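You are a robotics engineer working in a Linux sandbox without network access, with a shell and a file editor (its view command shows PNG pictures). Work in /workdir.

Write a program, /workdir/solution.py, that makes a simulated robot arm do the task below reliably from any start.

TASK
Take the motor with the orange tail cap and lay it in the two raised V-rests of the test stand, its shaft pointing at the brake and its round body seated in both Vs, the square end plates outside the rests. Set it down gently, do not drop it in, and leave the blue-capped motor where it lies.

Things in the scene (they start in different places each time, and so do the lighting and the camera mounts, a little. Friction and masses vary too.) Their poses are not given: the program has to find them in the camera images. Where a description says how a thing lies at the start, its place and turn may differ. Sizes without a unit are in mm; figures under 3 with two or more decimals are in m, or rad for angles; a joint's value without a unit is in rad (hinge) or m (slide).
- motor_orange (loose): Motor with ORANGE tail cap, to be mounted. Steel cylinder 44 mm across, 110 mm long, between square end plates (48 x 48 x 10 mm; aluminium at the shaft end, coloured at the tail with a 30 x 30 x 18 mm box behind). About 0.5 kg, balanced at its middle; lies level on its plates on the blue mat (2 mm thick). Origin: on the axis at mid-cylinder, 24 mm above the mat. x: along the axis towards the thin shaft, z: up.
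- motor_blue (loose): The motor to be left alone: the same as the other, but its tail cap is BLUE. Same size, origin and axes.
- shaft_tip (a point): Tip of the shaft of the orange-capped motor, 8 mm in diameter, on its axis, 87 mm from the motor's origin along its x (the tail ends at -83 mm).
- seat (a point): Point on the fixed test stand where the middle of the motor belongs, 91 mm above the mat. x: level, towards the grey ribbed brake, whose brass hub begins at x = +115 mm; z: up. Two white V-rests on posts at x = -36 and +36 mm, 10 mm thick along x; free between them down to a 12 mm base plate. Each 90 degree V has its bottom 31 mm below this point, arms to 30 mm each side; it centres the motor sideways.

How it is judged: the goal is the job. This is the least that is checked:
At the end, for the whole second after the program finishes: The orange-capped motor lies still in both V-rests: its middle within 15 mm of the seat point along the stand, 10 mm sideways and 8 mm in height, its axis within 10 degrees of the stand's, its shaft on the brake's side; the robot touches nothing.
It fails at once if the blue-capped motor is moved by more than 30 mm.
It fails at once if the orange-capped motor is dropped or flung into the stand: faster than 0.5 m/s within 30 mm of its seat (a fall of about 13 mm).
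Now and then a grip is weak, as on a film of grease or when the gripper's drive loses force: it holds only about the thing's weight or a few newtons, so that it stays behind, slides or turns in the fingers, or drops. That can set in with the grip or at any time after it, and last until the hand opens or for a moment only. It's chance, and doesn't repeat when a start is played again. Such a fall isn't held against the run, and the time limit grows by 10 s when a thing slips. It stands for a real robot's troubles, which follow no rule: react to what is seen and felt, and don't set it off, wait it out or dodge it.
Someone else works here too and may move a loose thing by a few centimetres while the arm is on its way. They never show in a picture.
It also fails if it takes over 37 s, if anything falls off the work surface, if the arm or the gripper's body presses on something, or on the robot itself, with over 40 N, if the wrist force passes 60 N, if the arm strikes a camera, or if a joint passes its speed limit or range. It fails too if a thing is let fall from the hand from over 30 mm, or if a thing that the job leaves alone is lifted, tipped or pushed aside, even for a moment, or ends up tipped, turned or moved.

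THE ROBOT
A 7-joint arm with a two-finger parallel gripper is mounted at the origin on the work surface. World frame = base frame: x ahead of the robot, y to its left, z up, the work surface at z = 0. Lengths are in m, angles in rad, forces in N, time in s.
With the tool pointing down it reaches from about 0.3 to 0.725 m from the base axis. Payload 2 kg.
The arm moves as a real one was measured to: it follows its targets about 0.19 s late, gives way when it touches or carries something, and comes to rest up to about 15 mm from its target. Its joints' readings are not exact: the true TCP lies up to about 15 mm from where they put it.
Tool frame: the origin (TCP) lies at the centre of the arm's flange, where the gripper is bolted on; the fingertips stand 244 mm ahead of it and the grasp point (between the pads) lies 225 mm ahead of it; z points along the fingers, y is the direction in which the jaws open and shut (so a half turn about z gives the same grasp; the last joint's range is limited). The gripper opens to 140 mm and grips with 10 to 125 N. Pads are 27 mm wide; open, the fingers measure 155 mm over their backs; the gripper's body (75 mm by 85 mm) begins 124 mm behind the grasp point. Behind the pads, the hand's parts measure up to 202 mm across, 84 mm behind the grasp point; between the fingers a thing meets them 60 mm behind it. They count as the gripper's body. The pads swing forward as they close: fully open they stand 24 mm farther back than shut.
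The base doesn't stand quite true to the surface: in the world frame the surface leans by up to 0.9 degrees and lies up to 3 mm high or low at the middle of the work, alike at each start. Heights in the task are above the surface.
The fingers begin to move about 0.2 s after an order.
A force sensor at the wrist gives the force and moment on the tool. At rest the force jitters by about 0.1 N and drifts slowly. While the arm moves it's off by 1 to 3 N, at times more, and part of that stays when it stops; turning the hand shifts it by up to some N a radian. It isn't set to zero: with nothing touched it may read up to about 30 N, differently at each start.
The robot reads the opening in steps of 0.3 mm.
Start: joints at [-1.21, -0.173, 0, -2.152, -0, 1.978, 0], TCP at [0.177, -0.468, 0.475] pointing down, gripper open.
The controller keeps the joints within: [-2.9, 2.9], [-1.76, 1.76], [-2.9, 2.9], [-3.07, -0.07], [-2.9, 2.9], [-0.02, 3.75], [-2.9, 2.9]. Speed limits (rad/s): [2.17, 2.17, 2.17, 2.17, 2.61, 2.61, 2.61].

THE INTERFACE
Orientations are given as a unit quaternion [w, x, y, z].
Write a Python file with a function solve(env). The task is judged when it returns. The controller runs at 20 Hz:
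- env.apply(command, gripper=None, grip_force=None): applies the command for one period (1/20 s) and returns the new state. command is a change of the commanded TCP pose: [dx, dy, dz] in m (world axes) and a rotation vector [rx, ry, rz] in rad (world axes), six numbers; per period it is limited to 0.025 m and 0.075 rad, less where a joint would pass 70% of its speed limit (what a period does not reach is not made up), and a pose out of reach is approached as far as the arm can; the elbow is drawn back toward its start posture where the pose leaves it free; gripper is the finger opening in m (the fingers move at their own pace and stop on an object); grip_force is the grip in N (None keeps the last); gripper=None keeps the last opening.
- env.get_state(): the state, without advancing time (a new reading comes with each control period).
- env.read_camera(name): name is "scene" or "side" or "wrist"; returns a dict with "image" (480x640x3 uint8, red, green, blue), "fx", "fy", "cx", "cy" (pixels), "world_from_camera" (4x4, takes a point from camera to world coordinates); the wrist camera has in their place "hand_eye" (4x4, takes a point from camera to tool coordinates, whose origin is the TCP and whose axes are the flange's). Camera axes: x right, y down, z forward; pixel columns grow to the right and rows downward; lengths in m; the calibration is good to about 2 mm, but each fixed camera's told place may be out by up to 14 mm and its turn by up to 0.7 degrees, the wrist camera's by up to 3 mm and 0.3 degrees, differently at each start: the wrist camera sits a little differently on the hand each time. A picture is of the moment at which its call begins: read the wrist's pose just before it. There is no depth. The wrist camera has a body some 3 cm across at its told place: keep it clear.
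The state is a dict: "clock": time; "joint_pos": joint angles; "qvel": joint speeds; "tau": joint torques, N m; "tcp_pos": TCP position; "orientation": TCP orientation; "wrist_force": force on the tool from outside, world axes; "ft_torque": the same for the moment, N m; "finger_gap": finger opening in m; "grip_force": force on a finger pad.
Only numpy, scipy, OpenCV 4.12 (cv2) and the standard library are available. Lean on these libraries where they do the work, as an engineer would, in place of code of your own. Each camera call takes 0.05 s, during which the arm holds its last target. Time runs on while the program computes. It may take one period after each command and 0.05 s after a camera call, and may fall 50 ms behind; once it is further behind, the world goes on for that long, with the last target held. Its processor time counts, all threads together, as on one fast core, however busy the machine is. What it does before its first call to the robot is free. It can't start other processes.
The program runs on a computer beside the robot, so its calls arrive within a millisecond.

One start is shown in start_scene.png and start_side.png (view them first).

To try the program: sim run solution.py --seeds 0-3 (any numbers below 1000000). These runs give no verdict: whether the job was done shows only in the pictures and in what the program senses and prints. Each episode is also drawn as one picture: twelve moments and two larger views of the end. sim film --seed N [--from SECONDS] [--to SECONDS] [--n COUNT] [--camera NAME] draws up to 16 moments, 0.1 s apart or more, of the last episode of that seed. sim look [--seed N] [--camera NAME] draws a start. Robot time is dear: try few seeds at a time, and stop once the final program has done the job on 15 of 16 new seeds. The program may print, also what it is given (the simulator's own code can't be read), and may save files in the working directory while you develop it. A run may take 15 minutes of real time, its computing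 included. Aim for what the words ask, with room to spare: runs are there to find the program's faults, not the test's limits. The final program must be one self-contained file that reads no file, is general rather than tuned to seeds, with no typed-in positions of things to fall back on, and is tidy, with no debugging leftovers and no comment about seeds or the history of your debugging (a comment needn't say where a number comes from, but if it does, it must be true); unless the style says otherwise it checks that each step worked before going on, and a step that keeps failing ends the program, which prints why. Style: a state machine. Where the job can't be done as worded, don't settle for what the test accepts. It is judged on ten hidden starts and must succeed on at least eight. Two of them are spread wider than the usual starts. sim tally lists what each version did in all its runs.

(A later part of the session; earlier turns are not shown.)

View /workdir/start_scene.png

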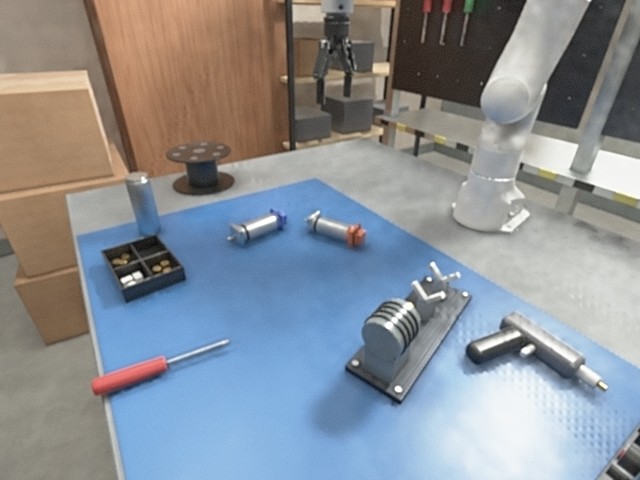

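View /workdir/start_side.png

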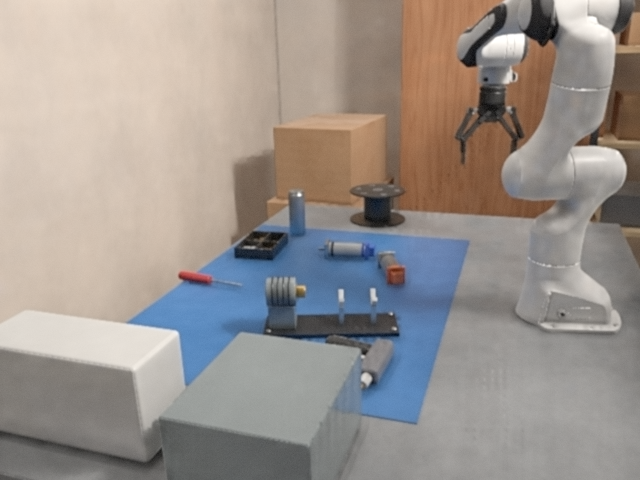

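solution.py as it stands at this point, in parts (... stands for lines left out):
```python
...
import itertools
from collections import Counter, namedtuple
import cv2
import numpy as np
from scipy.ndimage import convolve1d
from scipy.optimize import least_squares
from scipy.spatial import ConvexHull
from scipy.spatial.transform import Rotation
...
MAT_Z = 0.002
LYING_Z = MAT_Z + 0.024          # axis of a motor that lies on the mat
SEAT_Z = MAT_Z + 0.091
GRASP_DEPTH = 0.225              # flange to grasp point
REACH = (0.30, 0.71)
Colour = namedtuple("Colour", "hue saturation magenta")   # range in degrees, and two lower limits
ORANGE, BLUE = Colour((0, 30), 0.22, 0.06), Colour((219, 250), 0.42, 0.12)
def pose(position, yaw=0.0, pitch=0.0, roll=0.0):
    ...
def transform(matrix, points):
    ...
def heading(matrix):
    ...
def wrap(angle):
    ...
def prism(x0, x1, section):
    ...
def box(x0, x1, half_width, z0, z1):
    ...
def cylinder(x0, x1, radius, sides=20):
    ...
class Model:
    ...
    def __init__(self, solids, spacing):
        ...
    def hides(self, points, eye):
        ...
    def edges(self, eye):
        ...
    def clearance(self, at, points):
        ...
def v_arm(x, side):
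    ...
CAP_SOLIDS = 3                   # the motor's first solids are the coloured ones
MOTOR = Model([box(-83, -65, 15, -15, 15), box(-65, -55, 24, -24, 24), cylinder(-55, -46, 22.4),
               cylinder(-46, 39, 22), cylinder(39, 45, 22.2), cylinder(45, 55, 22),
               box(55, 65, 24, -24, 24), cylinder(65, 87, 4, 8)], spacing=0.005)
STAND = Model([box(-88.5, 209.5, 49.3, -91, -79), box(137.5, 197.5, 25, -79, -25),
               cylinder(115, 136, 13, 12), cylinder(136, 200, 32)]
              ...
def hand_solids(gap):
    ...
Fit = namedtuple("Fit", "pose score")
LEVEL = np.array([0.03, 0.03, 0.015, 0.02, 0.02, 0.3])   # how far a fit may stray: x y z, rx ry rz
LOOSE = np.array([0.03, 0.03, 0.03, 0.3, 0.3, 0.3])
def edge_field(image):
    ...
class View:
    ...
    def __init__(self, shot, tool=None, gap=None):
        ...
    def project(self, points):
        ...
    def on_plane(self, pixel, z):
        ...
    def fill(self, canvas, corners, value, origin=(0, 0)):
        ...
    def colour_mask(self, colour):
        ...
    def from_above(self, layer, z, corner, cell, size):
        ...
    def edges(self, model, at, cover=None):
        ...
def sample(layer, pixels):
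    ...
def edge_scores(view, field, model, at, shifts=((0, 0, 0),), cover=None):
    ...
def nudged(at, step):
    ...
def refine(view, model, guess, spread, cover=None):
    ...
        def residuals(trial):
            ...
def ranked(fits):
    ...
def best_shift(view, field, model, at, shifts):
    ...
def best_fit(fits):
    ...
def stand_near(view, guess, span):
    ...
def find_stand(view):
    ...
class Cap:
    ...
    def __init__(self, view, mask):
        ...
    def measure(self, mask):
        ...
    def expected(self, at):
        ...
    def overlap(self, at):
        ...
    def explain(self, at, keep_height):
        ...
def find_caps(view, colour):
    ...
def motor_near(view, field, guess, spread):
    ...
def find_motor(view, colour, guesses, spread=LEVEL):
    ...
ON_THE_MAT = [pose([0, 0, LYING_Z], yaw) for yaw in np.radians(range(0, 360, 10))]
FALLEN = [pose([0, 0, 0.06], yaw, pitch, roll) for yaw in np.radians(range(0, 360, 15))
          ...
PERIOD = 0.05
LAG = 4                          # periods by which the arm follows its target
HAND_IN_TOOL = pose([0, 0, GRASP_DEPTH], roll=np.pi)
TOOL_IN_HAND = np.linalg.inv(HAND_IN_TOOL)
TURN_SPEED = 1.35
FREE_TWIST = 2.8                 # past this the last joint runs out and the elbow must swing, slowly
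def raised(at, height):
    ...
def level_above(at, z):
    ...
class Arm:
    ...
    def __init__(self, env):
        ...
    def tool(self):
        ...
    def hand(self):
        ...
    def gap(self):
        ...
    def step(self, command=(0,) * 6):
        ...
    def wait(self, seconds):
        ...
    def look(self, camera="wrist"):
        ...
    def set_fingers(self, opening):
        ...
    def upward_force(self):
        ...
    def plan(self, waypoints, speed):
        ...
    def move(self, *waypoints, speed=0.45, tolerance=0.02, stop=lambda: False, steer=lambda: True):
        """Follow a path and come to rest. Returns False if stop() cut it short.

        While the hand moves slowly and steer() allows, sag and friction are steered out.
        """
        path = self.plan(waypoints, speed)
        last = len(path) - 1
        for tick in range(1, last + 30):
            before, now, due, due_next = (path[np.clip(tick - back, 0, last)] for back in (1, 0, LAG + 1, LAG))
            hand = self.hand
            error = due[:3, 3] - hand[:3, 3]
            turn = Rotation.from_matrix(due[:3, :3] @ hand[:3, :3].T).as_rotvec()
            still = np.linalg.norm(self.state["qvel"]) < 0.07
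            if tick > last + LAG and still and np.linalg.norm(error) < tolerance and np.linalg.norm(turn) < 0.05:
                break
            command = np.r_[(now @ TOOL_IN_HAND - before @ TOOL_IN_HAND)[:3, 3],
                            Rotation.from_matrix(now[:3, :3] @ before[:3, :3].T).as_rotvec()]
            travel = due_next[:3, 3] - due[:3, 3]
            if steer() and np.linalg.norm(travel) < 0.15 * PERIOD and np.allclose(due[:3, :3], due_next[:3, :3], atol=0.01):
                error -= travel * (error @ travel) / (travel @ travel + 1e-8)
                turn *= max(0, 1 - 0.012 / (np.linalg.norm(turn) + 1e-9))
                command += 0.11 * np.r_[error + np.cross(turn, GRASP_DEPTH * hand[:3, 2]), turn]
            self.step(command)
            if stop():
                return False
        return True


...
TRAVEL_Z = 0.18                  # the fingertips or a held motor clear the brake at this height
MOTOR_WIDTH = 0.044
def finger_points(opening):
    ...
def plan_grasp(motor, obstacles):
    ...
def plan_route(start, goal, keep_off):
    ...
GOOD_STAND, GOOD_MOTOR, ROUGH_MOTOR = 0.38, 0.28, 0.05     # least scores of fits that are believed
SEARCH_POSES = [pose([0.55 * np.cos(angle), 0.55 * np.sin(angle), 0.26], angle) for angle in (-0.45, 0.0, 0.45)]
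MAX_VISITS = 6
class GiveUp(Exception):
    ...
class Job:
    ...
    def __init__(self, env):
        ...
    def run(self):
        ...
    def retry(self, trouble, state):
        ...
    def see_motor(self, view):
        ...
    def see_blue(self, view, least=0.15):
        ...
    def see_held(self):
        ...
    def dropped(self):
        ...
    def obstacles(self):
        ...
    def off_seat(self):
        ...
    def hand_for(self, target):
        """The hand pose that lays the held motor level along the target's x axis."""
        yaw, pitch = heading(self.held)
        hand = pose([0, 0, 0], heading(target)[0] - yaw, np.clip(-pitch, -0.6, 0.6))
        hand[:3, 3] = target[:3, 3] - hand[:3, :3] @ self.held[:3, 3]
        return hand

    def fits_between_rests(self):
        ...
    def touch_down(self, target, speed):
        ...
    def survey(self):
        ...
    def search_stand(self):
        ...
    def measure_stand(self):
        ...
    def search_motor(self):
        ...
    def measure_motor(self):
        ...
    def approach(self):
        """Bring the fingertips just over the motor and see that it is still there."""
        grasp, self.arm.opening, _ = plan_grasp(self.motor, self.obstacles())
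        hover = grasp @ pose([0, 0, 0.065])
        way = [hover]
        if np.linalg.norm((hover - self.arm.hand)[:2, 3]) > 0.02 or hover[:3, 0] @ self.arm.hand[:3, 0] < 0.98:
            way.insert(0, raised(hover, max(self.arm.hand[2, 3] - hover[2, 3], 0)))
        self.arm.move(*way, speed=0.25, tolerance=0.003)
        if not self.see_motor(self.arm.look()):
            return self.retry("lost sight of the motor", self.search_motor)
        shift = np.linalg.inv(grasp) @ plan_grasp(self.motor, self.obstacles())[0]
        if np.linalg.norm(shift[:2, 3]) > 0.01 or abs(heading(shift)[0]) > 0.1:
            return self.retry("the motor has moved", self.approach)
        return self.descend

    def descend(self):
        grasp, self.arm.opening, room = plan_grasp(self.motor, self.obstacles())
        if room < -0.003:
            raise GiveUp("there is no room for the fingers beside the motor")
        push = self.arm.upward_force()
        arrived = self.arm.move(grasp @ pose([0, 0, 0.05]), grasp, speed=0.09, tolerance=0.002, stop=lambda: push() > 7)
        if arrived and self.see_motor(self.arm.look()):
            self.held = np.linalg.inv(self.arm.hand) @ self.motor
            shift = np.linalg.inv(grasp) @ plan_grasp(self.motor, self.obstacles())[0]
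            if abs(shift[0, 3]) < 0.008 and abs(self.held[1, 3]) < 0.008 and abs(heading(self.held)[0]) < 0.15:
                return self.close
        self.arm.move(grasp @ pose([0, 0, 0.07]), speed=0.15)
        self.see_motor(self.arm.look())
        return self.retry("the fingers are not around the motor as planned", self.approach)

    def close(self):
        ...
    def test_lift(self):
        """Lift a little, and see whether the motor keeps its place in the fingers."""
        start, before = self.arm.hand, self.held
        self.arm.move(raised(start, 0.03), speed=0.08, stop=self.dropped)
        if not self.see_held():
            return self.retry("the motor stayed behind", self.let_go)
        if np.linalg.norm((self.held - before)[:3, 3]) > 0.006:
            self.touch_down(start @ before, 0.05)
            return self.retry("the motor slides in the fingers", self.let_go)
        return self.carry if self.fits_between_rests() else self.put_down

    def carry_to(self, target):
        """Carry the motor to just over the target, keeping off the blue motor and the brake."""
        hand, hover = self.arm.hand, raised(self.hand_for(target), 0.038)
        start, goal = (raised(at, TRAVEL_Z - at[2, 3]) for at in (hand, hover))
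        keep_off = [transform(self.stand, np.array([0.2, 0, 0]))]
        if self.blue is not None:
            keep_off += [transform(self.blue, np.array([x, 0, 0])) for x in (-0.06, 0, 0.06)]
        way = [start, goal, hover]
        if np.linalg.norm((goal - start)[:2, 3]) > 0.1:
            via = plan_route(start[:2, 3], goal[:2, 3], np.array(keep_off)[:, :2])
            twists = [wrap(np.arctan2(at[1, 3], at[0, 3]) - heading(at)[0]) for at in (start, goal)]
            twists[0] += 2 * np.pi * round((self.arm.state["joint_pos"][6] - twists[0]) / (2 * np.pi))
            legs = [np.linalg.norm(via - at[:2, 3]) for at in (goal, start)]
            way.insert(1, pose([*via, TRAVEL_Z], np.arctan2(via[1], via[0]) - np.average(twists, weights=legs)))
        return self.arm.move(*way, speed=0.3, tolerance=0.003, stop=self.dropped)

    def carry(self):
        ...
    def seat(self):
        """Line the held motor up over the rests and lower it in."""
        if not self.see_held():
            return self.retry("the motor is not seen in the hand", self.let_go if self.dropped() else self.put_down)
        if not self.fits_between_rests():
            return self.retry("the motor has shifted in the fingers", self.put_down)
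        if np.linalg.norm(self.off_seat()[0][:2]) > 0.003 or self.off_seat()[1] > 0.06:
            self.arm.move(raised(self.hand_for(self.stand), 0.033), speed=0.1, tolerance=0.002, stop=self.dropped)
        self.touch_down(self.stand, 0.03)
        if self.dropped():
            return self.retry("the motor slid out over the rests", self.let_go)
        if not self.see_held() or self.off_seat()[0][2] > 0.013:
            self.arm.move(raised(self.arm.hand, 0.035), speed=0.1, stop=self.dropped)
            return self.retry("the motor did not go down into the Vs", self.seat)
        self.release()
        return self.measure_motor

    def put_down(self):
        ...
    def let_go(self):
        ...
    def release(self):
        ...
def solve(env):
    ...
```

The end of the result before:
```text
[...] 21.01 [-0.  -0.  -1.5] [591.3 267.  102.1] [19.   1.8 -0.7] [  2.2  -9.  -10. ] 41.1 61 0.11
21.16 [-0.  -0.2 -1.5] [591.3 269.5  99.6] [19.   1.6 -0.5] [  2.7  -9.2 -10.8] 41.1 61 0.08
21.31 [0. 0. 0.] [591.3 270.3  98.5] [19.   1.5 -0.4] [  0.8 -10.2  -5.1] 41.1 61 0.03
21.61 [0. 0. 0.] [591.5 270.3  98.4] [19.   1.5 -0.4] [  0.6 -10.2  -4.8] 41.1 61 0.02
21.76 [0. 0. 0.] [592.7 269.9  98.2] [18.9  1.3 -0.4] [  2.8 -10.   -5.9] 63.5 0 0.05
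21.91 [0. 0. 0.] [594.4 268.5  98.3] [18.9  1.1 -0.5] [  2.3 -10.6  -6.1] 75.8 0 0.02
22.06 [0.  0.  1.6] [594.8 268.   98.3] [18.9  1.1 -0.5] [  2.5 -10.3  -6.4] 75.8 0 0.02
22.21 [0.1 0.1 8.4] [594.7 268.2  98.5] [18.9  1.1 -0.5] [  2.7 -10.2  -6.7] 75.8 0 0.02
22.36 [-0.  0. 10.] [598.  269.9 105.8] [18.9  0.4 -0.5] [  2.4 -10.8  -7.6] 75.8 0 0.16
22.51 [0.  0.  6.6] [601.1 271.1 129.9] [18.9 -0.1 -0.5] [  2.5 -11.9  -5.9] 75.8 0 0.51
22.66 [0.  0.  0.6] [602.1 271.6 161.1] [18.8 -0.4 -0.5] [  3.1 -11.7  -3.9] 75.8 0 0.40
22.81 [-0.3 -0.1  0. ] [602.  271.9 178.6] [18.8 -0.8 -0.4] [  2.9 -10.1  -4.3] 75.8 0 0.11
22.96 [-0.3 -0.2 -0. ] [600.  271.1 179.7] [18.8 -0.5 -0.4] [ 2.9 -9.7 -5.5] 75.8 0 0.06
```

```bash
cd /workdir; python3 - <<'E'
s=open('part2.py').read()
s=s.replace('''        last = len(path) - 1
''','''        last, hand = len(path) - 1, self.hand
''')
s=s.replace('''            hand = self.hand
            error = due''','''            still = np.linalg.norm((self.hand - hand)[:3, 3]) < 0.02 * PERIOD
            hand = self.hand
            error = due''')
s=s.replace('''            still = np.linalg.norm(self.state["qvel"]) < 0.07
''','')
s=s.replace("command += 0.11 *","command += 0.13 *")
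s=s.replace("speed=0.25, tolerance=0.003","speed=0.3, tolerance=0.006").replace("speed=0.09, tolerance=0.002","speed=0.1, tolerance=0.003")
s=s.replace("raised(start, 0.03), speed=0.08","raised(start, 0.04), speed=0.1").replace("speed=0.3, tolerance=0.003","speed=0.35, tolerance=0.005")
s=s.replace("off_seat()[0][:2]) > 0.003","off_seat()[0][:2]) > 0.006").replace("speed=0.1, tolerance=0.002, stop","speed=0.1, tolerance=0.004, stop")
s=s.replace("np.clip(-pitch, -0.6, 0.6))","np.clip(-pitch, -0.6, 0.6) if abs(pitch) > 0.05 else 0)")
open('part2.py','w').write(s)
E
cat part1.py part2.py > solution.py; cat solution.py dbg.py > debug.py; sim run debug.py --seeds 6-11 > o.txt; grep -v '#' o.txt
```

```text
seed 6: ran (20.74 s, 1.89 s of it while the program computed)
  peaks (forces smoothed over 0.04 s; joint_speed as a share of its limit): {'wrist_N': 7.33, 'joint_speed': 0.44}
  printed:
    0.1 s: the fixed cameras don't show the stand; going on with 'search_stand'
    0.1 survey gap 140.0 q7 0.00 
    3.3 search_stand gap 140.0 q7 -0.02 
    5.5 measure_stand gap 140.0 q7 0.55 stand [605.4 307.7  98.8] [-1.9 -1.3  0.1]
    7.5 measure_motor gap 140.0 q7 1.40  rel [  39.8 -246.2  -71.7] [-78.2   0.1  -1.2] blue [ 569.3 -287.7   11.8] [ 9.  -0.3 -0.1]
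    8.9 approach gap 76.2 q7 1.49 grasp (0.076, np.float64(0.1285663050548064))
    10.4 descend gap 76.2 q7 1.49 held [-1.4 -0.   1.1] [ 0.7 -0.2  0.5]
    11.1 close gap 40.8 q7 1.49 held [-1.2  1.1 -0.9] [ 0.7 -0.4  0.3]
    12.1 test_lift gap 40.8 q7 1.49 held [-1.1  1.2 -1.2] [ 0.6 -0.8  1. ]
    15.0 carry gap 40.8 q7 0.56 
    18.7 seat gap 75.8 q7 0.53 held [-1.6  1.1 -1.6] [ 0.6 -1.1  1. ] rel [0.5 1.5 0.2] [ 0.4 -0.2  0.5]
    19.3 s: the motor is seated, +3 mm along the stand
    19.3 measure_motor gap 140.0 q7 0.51  rel [ 3.   0.1 -0.9] [ 0.2 -1.   0.6] blue [ 569.3 -287.7   11.8] [ 9.  -0.3 -0.1]
    key 0.8654_0.5070
seed 7: ran (21.62 s, 1.02 s of it while the program computed)
  peaks (forces smoothed over 0.04 s; joint_speed as a share of its limit): {'wrist_N': 7.89, 'joint_speed': 0.49}
  printed:
    0.1 survey gap 140.0 q7 0.00 
    3.4 measure_stand gap 140.0 q7 0.51 stand [613.8 172.   96.3] [-7.1 -0.7 -0.3]
    6.3 measure_motor gap 140.0 q7 2.27  rel [ -36.7 -476.3  -73.3] [-158.7   -0.4   -0.3] blue [505.3 -30.9  17.5] [-27.1   0.1  -0.2]
    8.3 approach gap 76.2 q7 2.36 grasp (0.076, np.float64(0.12921604724417757))
    10.3 descend gap 76.2 q7 2.36 held [-1.  -1.1 -0.3] [ 0.5 -0.9  0.2]
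    10.9 close gap 41.1 q7 2.36 held [-0.7 -0.5 -0.3] [ 0.4 -1.4  1.8]
    11.9 test_lift gap 41.1 q7 2.36 held [-0.6 -0.6 -0.1] [ 0.3 -1.5  1.6]
    15.6 carry gap 41.1 q7 0.47 
    19.5 seat gap 75.8 q7 0.44 held [ 0.3 -1.  -1.1] [ 0.7 -1.7 -0.9] rel [ 0.6  0.5 -1.9] [ 0.3 -1.5 -1.2]
    20.1 s: the motor is seated, +2 mm along the stand
    20.1 measure_motor gap 140.0 q7 0.41  rel [ 2.  -0.9 -2.2] [ 0.3 -1.8  0.6] blue [515.9 -27.4  25.5] [-27.2  -0.9   0. ]
    key 0.8540_0.4958
seed 8: ran (19.12 s, 0.97 s of it while the program computed)
  peaks (forces smoothed over 0.04 s; joint_speed as a share of its limit): {'wrist_N': 7.36, 'joint_speed': 0.57}; upsets: ['motor_orange was moved 16 mm at 4.7 s']
  printed:
    0.1 survey gap 140.0 q7 -0.00 
    3.6 measure_stand gap 140.0 q7 0.45 stand [497.3 325.6  98.7] [12.2 -1.  -0.1]
    5.7 measure_motor gap 140.0 q7 0.40  rel [  85.  -346.1  -74.5] [-36.3   1.   -0.2] blue [ 520.9 -266.1   21.6] [-6.  -0.5  0.1]
    7.0 approach gap 76.2 q7 0.44 grasp (0.076, np.float64(0.17035526969445944))
    8.9 descend gap 76.2 q7 0.44 held [ 1.   1.9 -2.5] [-0.4 -0.5 -0.1]
    9.5 close gap 40.8 q7 0.44 held [-0.5 -0.4 -1.1] [-0.2 -0.4 -1.6]
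    10.5 test_lift gap 40.8 q7 0.44 held [-0.5 -0.5 -1. ] [-0.3 -0.4 -1.9]
    13.4 carry gap 40.8 q7 0.39 
    17.0 seat gap 75.8 q7 0.39 held [-0.6 -0.5 -3. ] [-0.3 -1.1  0.1] rel [ 0.5  0.9 -1.9] [ 0.2 -0.4 -0.2]
    17.6 s: the motor is seated, +2 mm along the stand
    17.6 measure_motor gap 140.0 q7 0.37  rel [ 2.4 -0.4 -1.2] [ 0.3 -0.7 -0.8] blue [ 520.9 -266.1   21.6] [-6.  -0.5  0.1]
    key 0.8998_0.5104
seed 9: ran (20.31 s, 1.11 s of it while the program computed)
  peaks (forces smoothed over 0.04 s; joint_speed as a share of its limit): {'wrist_N': 7.38, 'joint_speed': 0.56}; upsets: ['motor_orange was moved 22 mm at 2.2 s']
  printed:
    0.1 survey gap 140.0 q7 -0.00 
    3.6 measure_stand gap 140.0 q7 0.09 stand [667.3 118.8  97.9] [11.9 -0.6 -0. ]
    6.2 measure_motor gap 140.0 q7 1.85  rel [-229.8 -230.5  -73.1] [-134.7   -0.6   -0.3] blue [ 465.  -293.2   20.3] [-25.   -0.   -0.1]
    7.8 approach gap 76.2 q7 1.86 grasp (0.076, np.float64(0.0860125912426053))
    9.2 descend gap 76.2 q7 1.84 held [-1.1 -2.1  1.5] [-0.1 -0.1  0.6]
    9.8 close gap 41.1 q7 1.84 held [-0.6  1.5 -0.8] [ 0.5 -1.4  2.8]
    10.8 test_lift gap 41.1 q7 1.84 held [-0.4  1.6 -0.7] [ 0.5 -1.7  3.4]
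    14.5 carry gap 41.1 q7 0.02 
    18.3 seat gap 75.8 q7 -0.00 held [-0.6  1.6  0.4] [ 0.3 -1.2  1.9] rel [ 1.2  1.5 -1.4] [ 0.1 -0.7  1.3]
    18.9 s: the motor is seated, +2 mm along the stand
    18.9 measure_motor gap 140.0 q7 -0.02  rel [ 1.5 -0.2 -1.5] [ 0.1 -0.2 -0.3] blue [ 465.  -293.2   20.3] [-25.   -0.   -0.1]
    key 0.8645_0.5176
seed 10: ran (20.18 s, 1.23 s of it while the program computed)
  peaks (forces smoothed over 0.04 s; joint_speed as a share of its limit): {'wrist_N': 7.87, 'joint_speed': 0.44}
  printed:
    0.1 survey gap 140.0 q7 -0.00 
    3.4 measure_stand gap 140.0 q7 0.49 stand [506.7 170.8  97.5] [-9.5 -0.9  0.1]
    5.8 measure_motor gap 140.0 q7 1.55  rel [  49.2 -490.9  -77.1] [-111.7   -0.6   -0.7] blue [553.8 -88.3  17.6] [-1.9  0.1 -0. ]
    6.9 approach gap 76.2 q7 1.56 grasp (0.076, np.float64(0.15097450649887104))
    8.9 descend gap 76.2 q7 1.52 held [-1.1  1.1 -1.4] [-0.6  0.2 -0.4]
    9.5 close gap 41.1 q7 1.52 held [-1.2 -1.9 -0.1] [-0.2  0.2 -1.2]
    10.5 test_lift gap 41.1 q7 1.52 held [-1.2 -2.  -0.2] [-0.1  0.1 -1.2]
    14.2 carry gap 41.1 q7 0.49 
    18.0 seat gap 75.8 q7 0.49 held [-1.7 -1.9  0.3] [-0.5 -1.1 -2.1] rel [ 1.2  1.5 -2.8] [ 0.1 -0.3 -2. ]
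    18.6 s: the motor is seated, +3 mm along the stand
    18.6 measure_motor gap 140.0 q7 0.49  rel [ 3.  -0.1 -4.2] [-0.2 -0.7 -0.6] blue [568.2 -93.5  17.4] [-2.2 -0.1 -0. ]
    key 0.8649_0.5183
seed 11: ran (22.42 s, 1.17 s of it while the program computed)
  peaks (forces smoothed over 0.04 s; joint_speed as a share of its limit): {'wrist_N': 7.49, 'joint_speed': 0.55}
  printed:
    0.1 survey gap 140.0 q7 -0.00 
    3.4 measure_stand gap 140.0 q7 0.49 stand [527.6 153.4  94.8] [-13.7  -1.   -0. ]
    5.4 measure_motor gap 140.0 q7 -1.06  rel [ 111.1 -177.7  -72.6] [-135.7   -0.5   -0.7] blue [ 586.6 -295.1   15.5] [-12.6  -0.3  -0. ]
    9.3 approach gap 76.2 q7 2.47 grasp (0.076, np.float64(0.060674915995851605))
    11.3 descend gap 76.2 q7 2.49 held [-0.3 -0.7 -1.3] [ 0.6 -1.   0.6]
    11.9 close gap 41.4 q7 2.49 held [-0.4  1.6  0.6] [ 0.5 -1.4  1.7]
    12.9 test_lift gap 41.4 q7 2.49 held [-0.4  1.5  0.5] [ 0.6 -1.3  1.4]
    16.4 carry gap 41.4 q7 0.54 
    20.2 seat gap 75.8 q7 0.54 held [-2.3  1.4  2.6] [ 0.5 -0.8  1.2] rel [-0.5  1.2 -0.3] [-0.1  0.1  1.4]
    20.9 s: the motor is seated, +2 mm along the stand
    20.9 measure_motor gap 140.0 q7 0.53  rel [ 1.6 -0.3 -1.9] [ 0.5 -0.9  0.9] blue [ 586.6 -295.1   15.5] [-12.6  -0.3  -0. ]
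    key 0.8551_0.5247
seed 6 drawn, picture: /workdir/pics/film_37_6.png
seed 7 drawn, picture: /workdir/pics/film_37_7.png
seed 8 drawn, picture: /workdir/pics/film_37_8.png
seed 9 drawn, picture: /workdir/pics/film_37_9.png
seed 10 drawn, picture: /workdir/pics/film_37_10.png
seed 11 drawn, picture: /workdir/pics/film_37_11.png
6 run
```

```bash
cd /workdir; sim run debug.py --seeds 12-19 > o.txt; grep -v -e '#' -e drawn -e printed o.txt
```

```text
seed 12: ran (21.09 s, 1.79 s of it while the program computed)
  peaks (forces smoothed over 0.04 s; joint_speed as a share of its limit): {'wrist_N': 8.04, 'joint_speed': 0.48}
    0.1 s: the fixed cameras don't show the stand; going on with 'search_stand'
    0.1 survey gap 140.0 q7 0.00 
    3.5 search_stand gap 140.0 q7 -0.02 
    5.5 measure_stand gap 140.0 q7 0.67 stand [638.4 322.6  98.7] [-10.4  -0.2   0.8]
    7.5 measure_motor gap 140.0 q7 1.49  rel [  57.7 -426.7  -65.8] [-87.4  -1.4  -0.1] blue none
    8.9 approach gap 76.2 q7 1.53 grasp (0.076, np.float64(0.2613797963762481))
    10.4 descend gap 76.2 q7 1.53 held [-0.7 -0.2  0.4] [ 1.  -0.7  0.6]
    10.9 close gap 41.1 q7 1.53 held [-1.2 -0.4  0.6] [ 0.5  0.1 -0.3]
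    11.9 test_lift gap 41.1 q7 1.53 held [-0.3 -0.5 -1.6] [ 0.8 -2.8 -0.4]
    15.1 carry gap 41.1 q7 0.73 
    19.0 seat gap 75.8 q7 0.68 held [-1.7 -0.7 -0.2] [ 0.4 -1.1 -0.9] rel [-0.9  1.  -0.3] [-0.2 -0.9 -1.9]
    19.6 s: the motor is seated, +2 mm along the stand
    19.6 measure_motor gap 140.0 q7 0.67  rel [ 1.6 -0.4 -1. ] [ 0.4 -1.9 -0.3] blue none
    key 0.8669_0.5184
seed 13: stopped at 37.00 s: out of time (37.0 s, 1.98 s of it while the program computed)
  peaks (forces smoothed over 0.04 s; joint_speed as a share of its limit): {'wrist_N': 7.23, 'joint_speed': 0.61}; upsets: ['motor_orange was moved 32 mm at 1.9 s']
    0.1 survey gap 140.0 q7 -0.00 
    3.5 measure_stand gap 140.0 q7 0.84 stand [456.2 368.7 100.6] [-5.4 -0.1 -0.2]
    6.1 measure_motor gap 140.0 q7 1.26  rel [  86.2 -566.3  -79.2] [-85.9  -0.5   0.1] blue [516.8  -7.9  23.2] [ 6.2 -0.1 -0.3]
    7.8 approach gap 76.2 q7 1.23 grasp (0.076, np.float64(0.13404777519331))
    9.7 descend gap 76.2 q7 1.22 held [-1.2  0.1 -2.3] [ 0.   0.  -0.1]
    10.4 close gap 41.1 q7 1.22 held [-1.3  1.9 -0.2] [ 0.2 -1.2  1.1]
    11.4 test_lift gap 41.1 q7 1.22 held [-1.3  1.8 -0.3] [ 0.3 -1.   0.5]
    15.3 carry gap 41.1 q7 0.81 
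    18.8 s: the motor did not go down into the Vs; going on with 'seat'
    18.8 seat gap 41.1 q7 0.81 held [-0.8  1.8  0.4] [ 0.2 -0.   0.2] rel [ 1.7  1.  39.6] [0.2 0.6 0. ]
    23.0 s: the motor did not go down into the Vs; going on with 'seat'
    23.0 seat gap 41.1 q7 0.78 held [-0.8  1.9  0.3] [ 0.2 -0.1  0.4] rel [ 6.   4.  18.5] [ 0.2 -1.6  0.8]
    27.2 s: the motor did not go down into the Vs; going on with 'seat'
    27.2 seat gap 41.1 q7 0.78 held [-0.7  1.7 -0.3] [ 0.1 -0.8 -0.3] rel [ 4.7  4.2 18.4] [-0.  -1.3  0.4]
    31.4 s: the motor did not go down into the Vs; going on with 'seat'
    31.4 seat gap 41.1 q7 0.78 held [-0.6  1.7 -0.5] [ 0.1 -0.9 -0.2] rel [ 4.6  4.3 18.5] [ 0.  -1.3  0.5]
    35.8 s: the motor did not go down into the Vs; going on with 'seat'
    35.8 seat gap 41.1 q7 0.78 held [-0.5  1.7 -0.8] [ 0.1 -1.4 -0.4] rel [ 4.6  4.1 18.4] [-0.  -1.8  0.3]
    key 0.8822_0.5134
seed 14: ran (19.75 s, 0.95 s of it while the program computed)
  peaks (forces smoothed over 0.04 s; joint_speed as a share of its limit): {'wrist_N': 6.45, 'joint_speed': 0.71}
    0.1 survey gap 140.0 q7 0.00 
    3.4 measure_stand gap 140.0 q7 0.33 stand [475.1 294.9  96.4] [15.2 -0.8 -0.5]
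    5.5 measure_motor gap 140.0 q7 -1.76  rel [  89.6 -426.8  -75.2] [86.6 -0.3  0.6] blue [ 517.  -280.9   19.1] [-40.6  -0.1  -0. ]
    7.1 approach gap 76.2 q7 -1.88 grasp (0.076, np.float64(0.14433704260556846))
    9.1 descend gap 76.2 q7 -1.88 held [ 1.6 -0.1 -2.3] [ 0.2 -0.1  0.1]
    9.8 close gap 41.1 q7 -1.88 held [1.7 1.3 1.4] [ 0.5 -0.9 -0.3]
    10.8 test_lift gap 41.1 q7 -1.88 held [1.7 1.2 1.4] [ 0.6 -1.1 -0.6]
    13.8 carry gap 41.1 q7 0.30 
    17.6 seat gap 75.8 q7 0.31 held [2.7 1.6 9.3] [ 1.  -5.  -2.1] rel [0.7 2.3 9.5] [ 0.1 -4.2 -1.2]
    18.2 s: the motor is seated, +1 mm along the stand
    18.2 measure_motor gap 140.0 q7 0.31  rel [ 0.6 -0.5 -0.6] [ 0.  -1.3  0.2] blue [ 517.  -280.9   19.1] [-40.6  -0.1  -0. ]
    key 0.8783_0.5024
seed 15: ran (18.95 s, 1.3 s of it while the program computed)
  peaks (forces smoothed over 0.04 s; joint_speed as a share of its limit): {'wrist_N': 8.66, 'joint_speed': 0.71}
    0.1 survey gap 140.0 q7 -0.00 
    3.8 measure_stand gap 140.0 q7 0.90 stand [549.5 333.8  97.6] [-13.1  -1.4  -0.3]
    5.6 measure_motor gap 140.0 q7 -0.75  rel [  23.6 -394.5  -74.9] [53.9  0.7  1.2] blue [ 560.8 -223.1    9.4] [21.7 -0.1 -0.1]
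    7.2 approach gap 76.2 q7 -0.85 grasp (0.076, np.float64(0.07794622962249517))
    8.7 descend gap 76.2 q7 -0.83 held [-1.4  1.6  0.5] [-0.  -0.2 -1.1]
    9.3 close gap 40.8 q7 -0.83 held [-2.5 -2.1 -0.6] [-0.6 -0.3 -2.6]
    10.3 test_lift gap 40.8 q7 -0.83 held [-2.  -2.4 -2.1] [-0.4 -3.  -2.2]
    13.2 carry gap 40.8 q7 0.78 
    16.9 seat gap 75.8 q7 0.78 held [-2.1 -2.5 -2.4] [-0.5 -3.2 -1.9] rel [ 0.1 -0.1  0.6] [ 0.2 -0.9 -2.1]
    17.4 s: the motor is seated, +2 mm along the stand
    17.4 measure_motor gap 140.0 q7 0.78  rel [ 2.2 -1.   0.3] [-0.1 -0.4 -0.3] blue [ 560.8 -223.1    9.4] [21.7 -0.1 -0.1]
    key 0.8612_0.4829
seed 16: ran (18.82 s, 1.17 s of it while the program computed)
  peaks (forces smoothed over 0.04 s; joint_speed as a share of its limit): {'wrist_N': 7.66, 'joint_speed': 0.66}; upsets: ['motor_orange was moved 20 mm at 2.0 s']
    0.1 survey gap 140.0 q7 -0.00 
    3.1 measure_stand gap 140.0 q7 0.24 stand [497.9 111.7  96.3] [-3.  -0.2 -0.2]
    5.0 measure_motor gap 140.0 q7 -1.50  rel [ 114.9 -238.7  -71.3] [80.8 -0.2  0.1] blue [436.3 -44.4  21.8] [13.   0.2 -0. ]
    6.3 approach gap 76.2 q7 -1.56 grasp (0.076, np.float64(0.04388503676254584))
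    8.3 descend gap 76.2 q7 -1.55 held [ 2.2 -1.1  1.5] [-0.4 -1.1 -0. ]
    8.9 close gap 41.1 q7 -1.55 held [2.2 0.3 3. ] [-0.2 -2.3  0.3]
    9.9 test_lift gap 41.1 q7 -1.55 held [2.2 0.1 2.7] [-0.2 -2.4 -0.5]
    12.8 carry gap 41.1 q7 0.27 
    16.6 seat gap 75.8 q7 0.28 held [ 2.3 -0.1  3.1] [ 0.1 -1.  -1. ] rel [1.  2.4 0.6] [-0.2 -1.  -0.6]
    17.2 s: the motor is seated, +3 mm along the stand
    17.2 measure_motor gap 140.0 q7 0.28  rel [ 2.9 -0.  -1.7] [ 0.6 -1.  -0.8] blue [436.3 -44.4  21.8] [13.   0.2 -0. ]
    key 0.8885_0.5094
seed 17: ran (18.67 s, 1.02 s of it while the program computed)
  peaks (forces smoothed over 0.04 s; joint_speed as a share of its limit): {'wrist_N': 9.11, 'joint_speed': 0.68}
    0.1 survey gap 140.0 q7 -0.00 
    3.3 measure_stand gap 140.0 q7 0.35 stand [556.7 143.9  99.2] [-2.3 -0.7  0.2]
    5.4 measure_motor gap 140.0 q7 -1.22  rel [-103.2 -176.7  -69.8] [69.7  0.7  0.2] blue [ 571.7 -318.3    8.4] [-2.9 -0.3  0. ]
    6.8 approach gap 76.2 q7 -1.26 grasp (0.076, np.float64(0.08258937176575477))
    8.3 descend gap 76.2 q7 -1.26 held [0.8 1.4 1. ] [ 0.7  0.7 -1.3]
    8.9 close gap 41.1 q7 -1.26 held [ 0.9 -0.2 -0.2] [ 0.   0.2 -2.8]
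    9.9 test_lift gap 41.1 q7 -1.26 held [ 0.3 -0.   0.3] [ 0.  -0.5 -2.5]
    12.5 carry gap 41.1 q7 0.31 
    16.5 seat gap 75.8 q7 0.31 held [-0.2  0.2  0.4] [-0.3 -2.4 -0.5] rel [ 1.3  1.6 -2.5] [-0.2 -1.9 -0.9]
    17.2 s: the motor is seated, +3 mm along the stand
    17.2 measure_motor gap 140.0 q7 0.31  rel [ 3.1 -0.4 -3.1] [ 0.3 -0.2 -1.9] blue [ 571.7 -318.3    8.4] [-2.9 -0.3  0. ]
    key 0.8788_0.4998
seed 18: ran (20.11 s, 1.21 s of it while the program computed)
  peaks (forces smoothed over 0.04 s; joint_speed as a share of its limit): {'wrist_N': 7.59, 'joint_speed': 0.45}; upsets: ['motor_orange was moved 35 mm at 4.9 s']
    0.1 survey gap 140.0 q7 -0.00 
    3.5 measure_stand gap 140.0 q7 0.53 stand [566.9 151.4  99.6] [-12.   -0.9   0.1]
    5.9 measure_motor gap 140.0 q7 1.89  rel [ 225.9 -245.4  -75. ] [-109.7   -0.8   -0.1] blue [ 561.3 -258.1   11.9] [ 5.  -0.3  0.1]
    7.4 approach gap 76.2 q7 1.95 grasp (0.076, np.float64(0.09306559470263637))
    9.4 descend gap 76.2 q7 1.94 held [-1.9  0.4 -2.5] [ 0.7 -0.7  0.1]
    10.0 close gap 41.1 q7 1.94 held [-0.7  0.3 -0. ] [ 0.3 -1.4  1. ]
    11.0 test_lift gap 41.1 q7 1.94 held [-0.7  0.5 -0. ] [ 0.3 -1.5  1.6]
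    14.3 carry gap 41.1 q7 0.50 
    18.1 seat gap 75.8 q7 0.50 held [-1.2  0.9  1.9] [ 0.4 -1.2  0.9] rel [-0.1  1.2 -1.1] [ 0.8 -0.8  0.1]
    18.7 s: the motor is seated, +2 mm along the stand
    18.7 measure_motor gap 140.0 q7 0.47  rel [ 1.9 -0.1 -3.2] [ 0.  -1.3  0.5] blue [ 561.3 -258.1   11.9] [ 5.  -0.3  0.1]
    key 0.8750_0.5129
seed 19: ran (20.25 s, 0.85 s of it while the program computed)
  peaks (forces smoothed over 0.04 s; joint_speed as a share of its limit): {'wrist_N': 7.8, 'joint_speed': 0.71}
    0.1 survey gap 140.0 q7 -0.00 
    3.5 measure_stand gap 140.0 q7 0.91 stand [503.4 344.2  97.2] [-12.7  -0.   -0.5]
    6.1 measure_motor gap 140.0 q7 -1.19  rel [ 182.5 -354.6  -75. ] [80.2 -0.5 -0.1] blue [ 475.6 -216.7   19.1] [12.1  0.2 -0.1]
    7.7 approach gap 76.2 q7 -1.23 grasp (0.076, np.float64(0.10262490977715716))
    9.7 descend gap 76.2 q7 -1.23 held [1.3 0.8 1.1] [-0.2  0.  -0. ]
    10.2 close gap 41.4 q7 -1.23 held [ 1.2 -0.8  3. ] [-0.1 -0.9 -1.1]
    11.2 test_lift gap 41.4 q7 -1.23 held [ 1.3 -1.   2.7] [-0.4 -1.4  0. ]
    14.3 carry gap 41.4 q7 0.84 
    18.1 seat gap 75.8 q7 0.85 held [ 1.7 -1.7  1.9] [-0.2 -2.  -1.3] rel [-0.1 -0.8 -0.7] [ 0.4 -2.4 -1.3]
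    18.8 s: the motor is seated, +2 mm along the stand
    18.8 measure_motor gap 140.0 q7 0.84  rel [ 1.8 -1.6 -2. ] [-0.1 -1.4 -1.4] blue [ 475.6 -216.7   19.1] [12.1  0.2 -0.1]
    key 0.8889_0.5087
8 run
```

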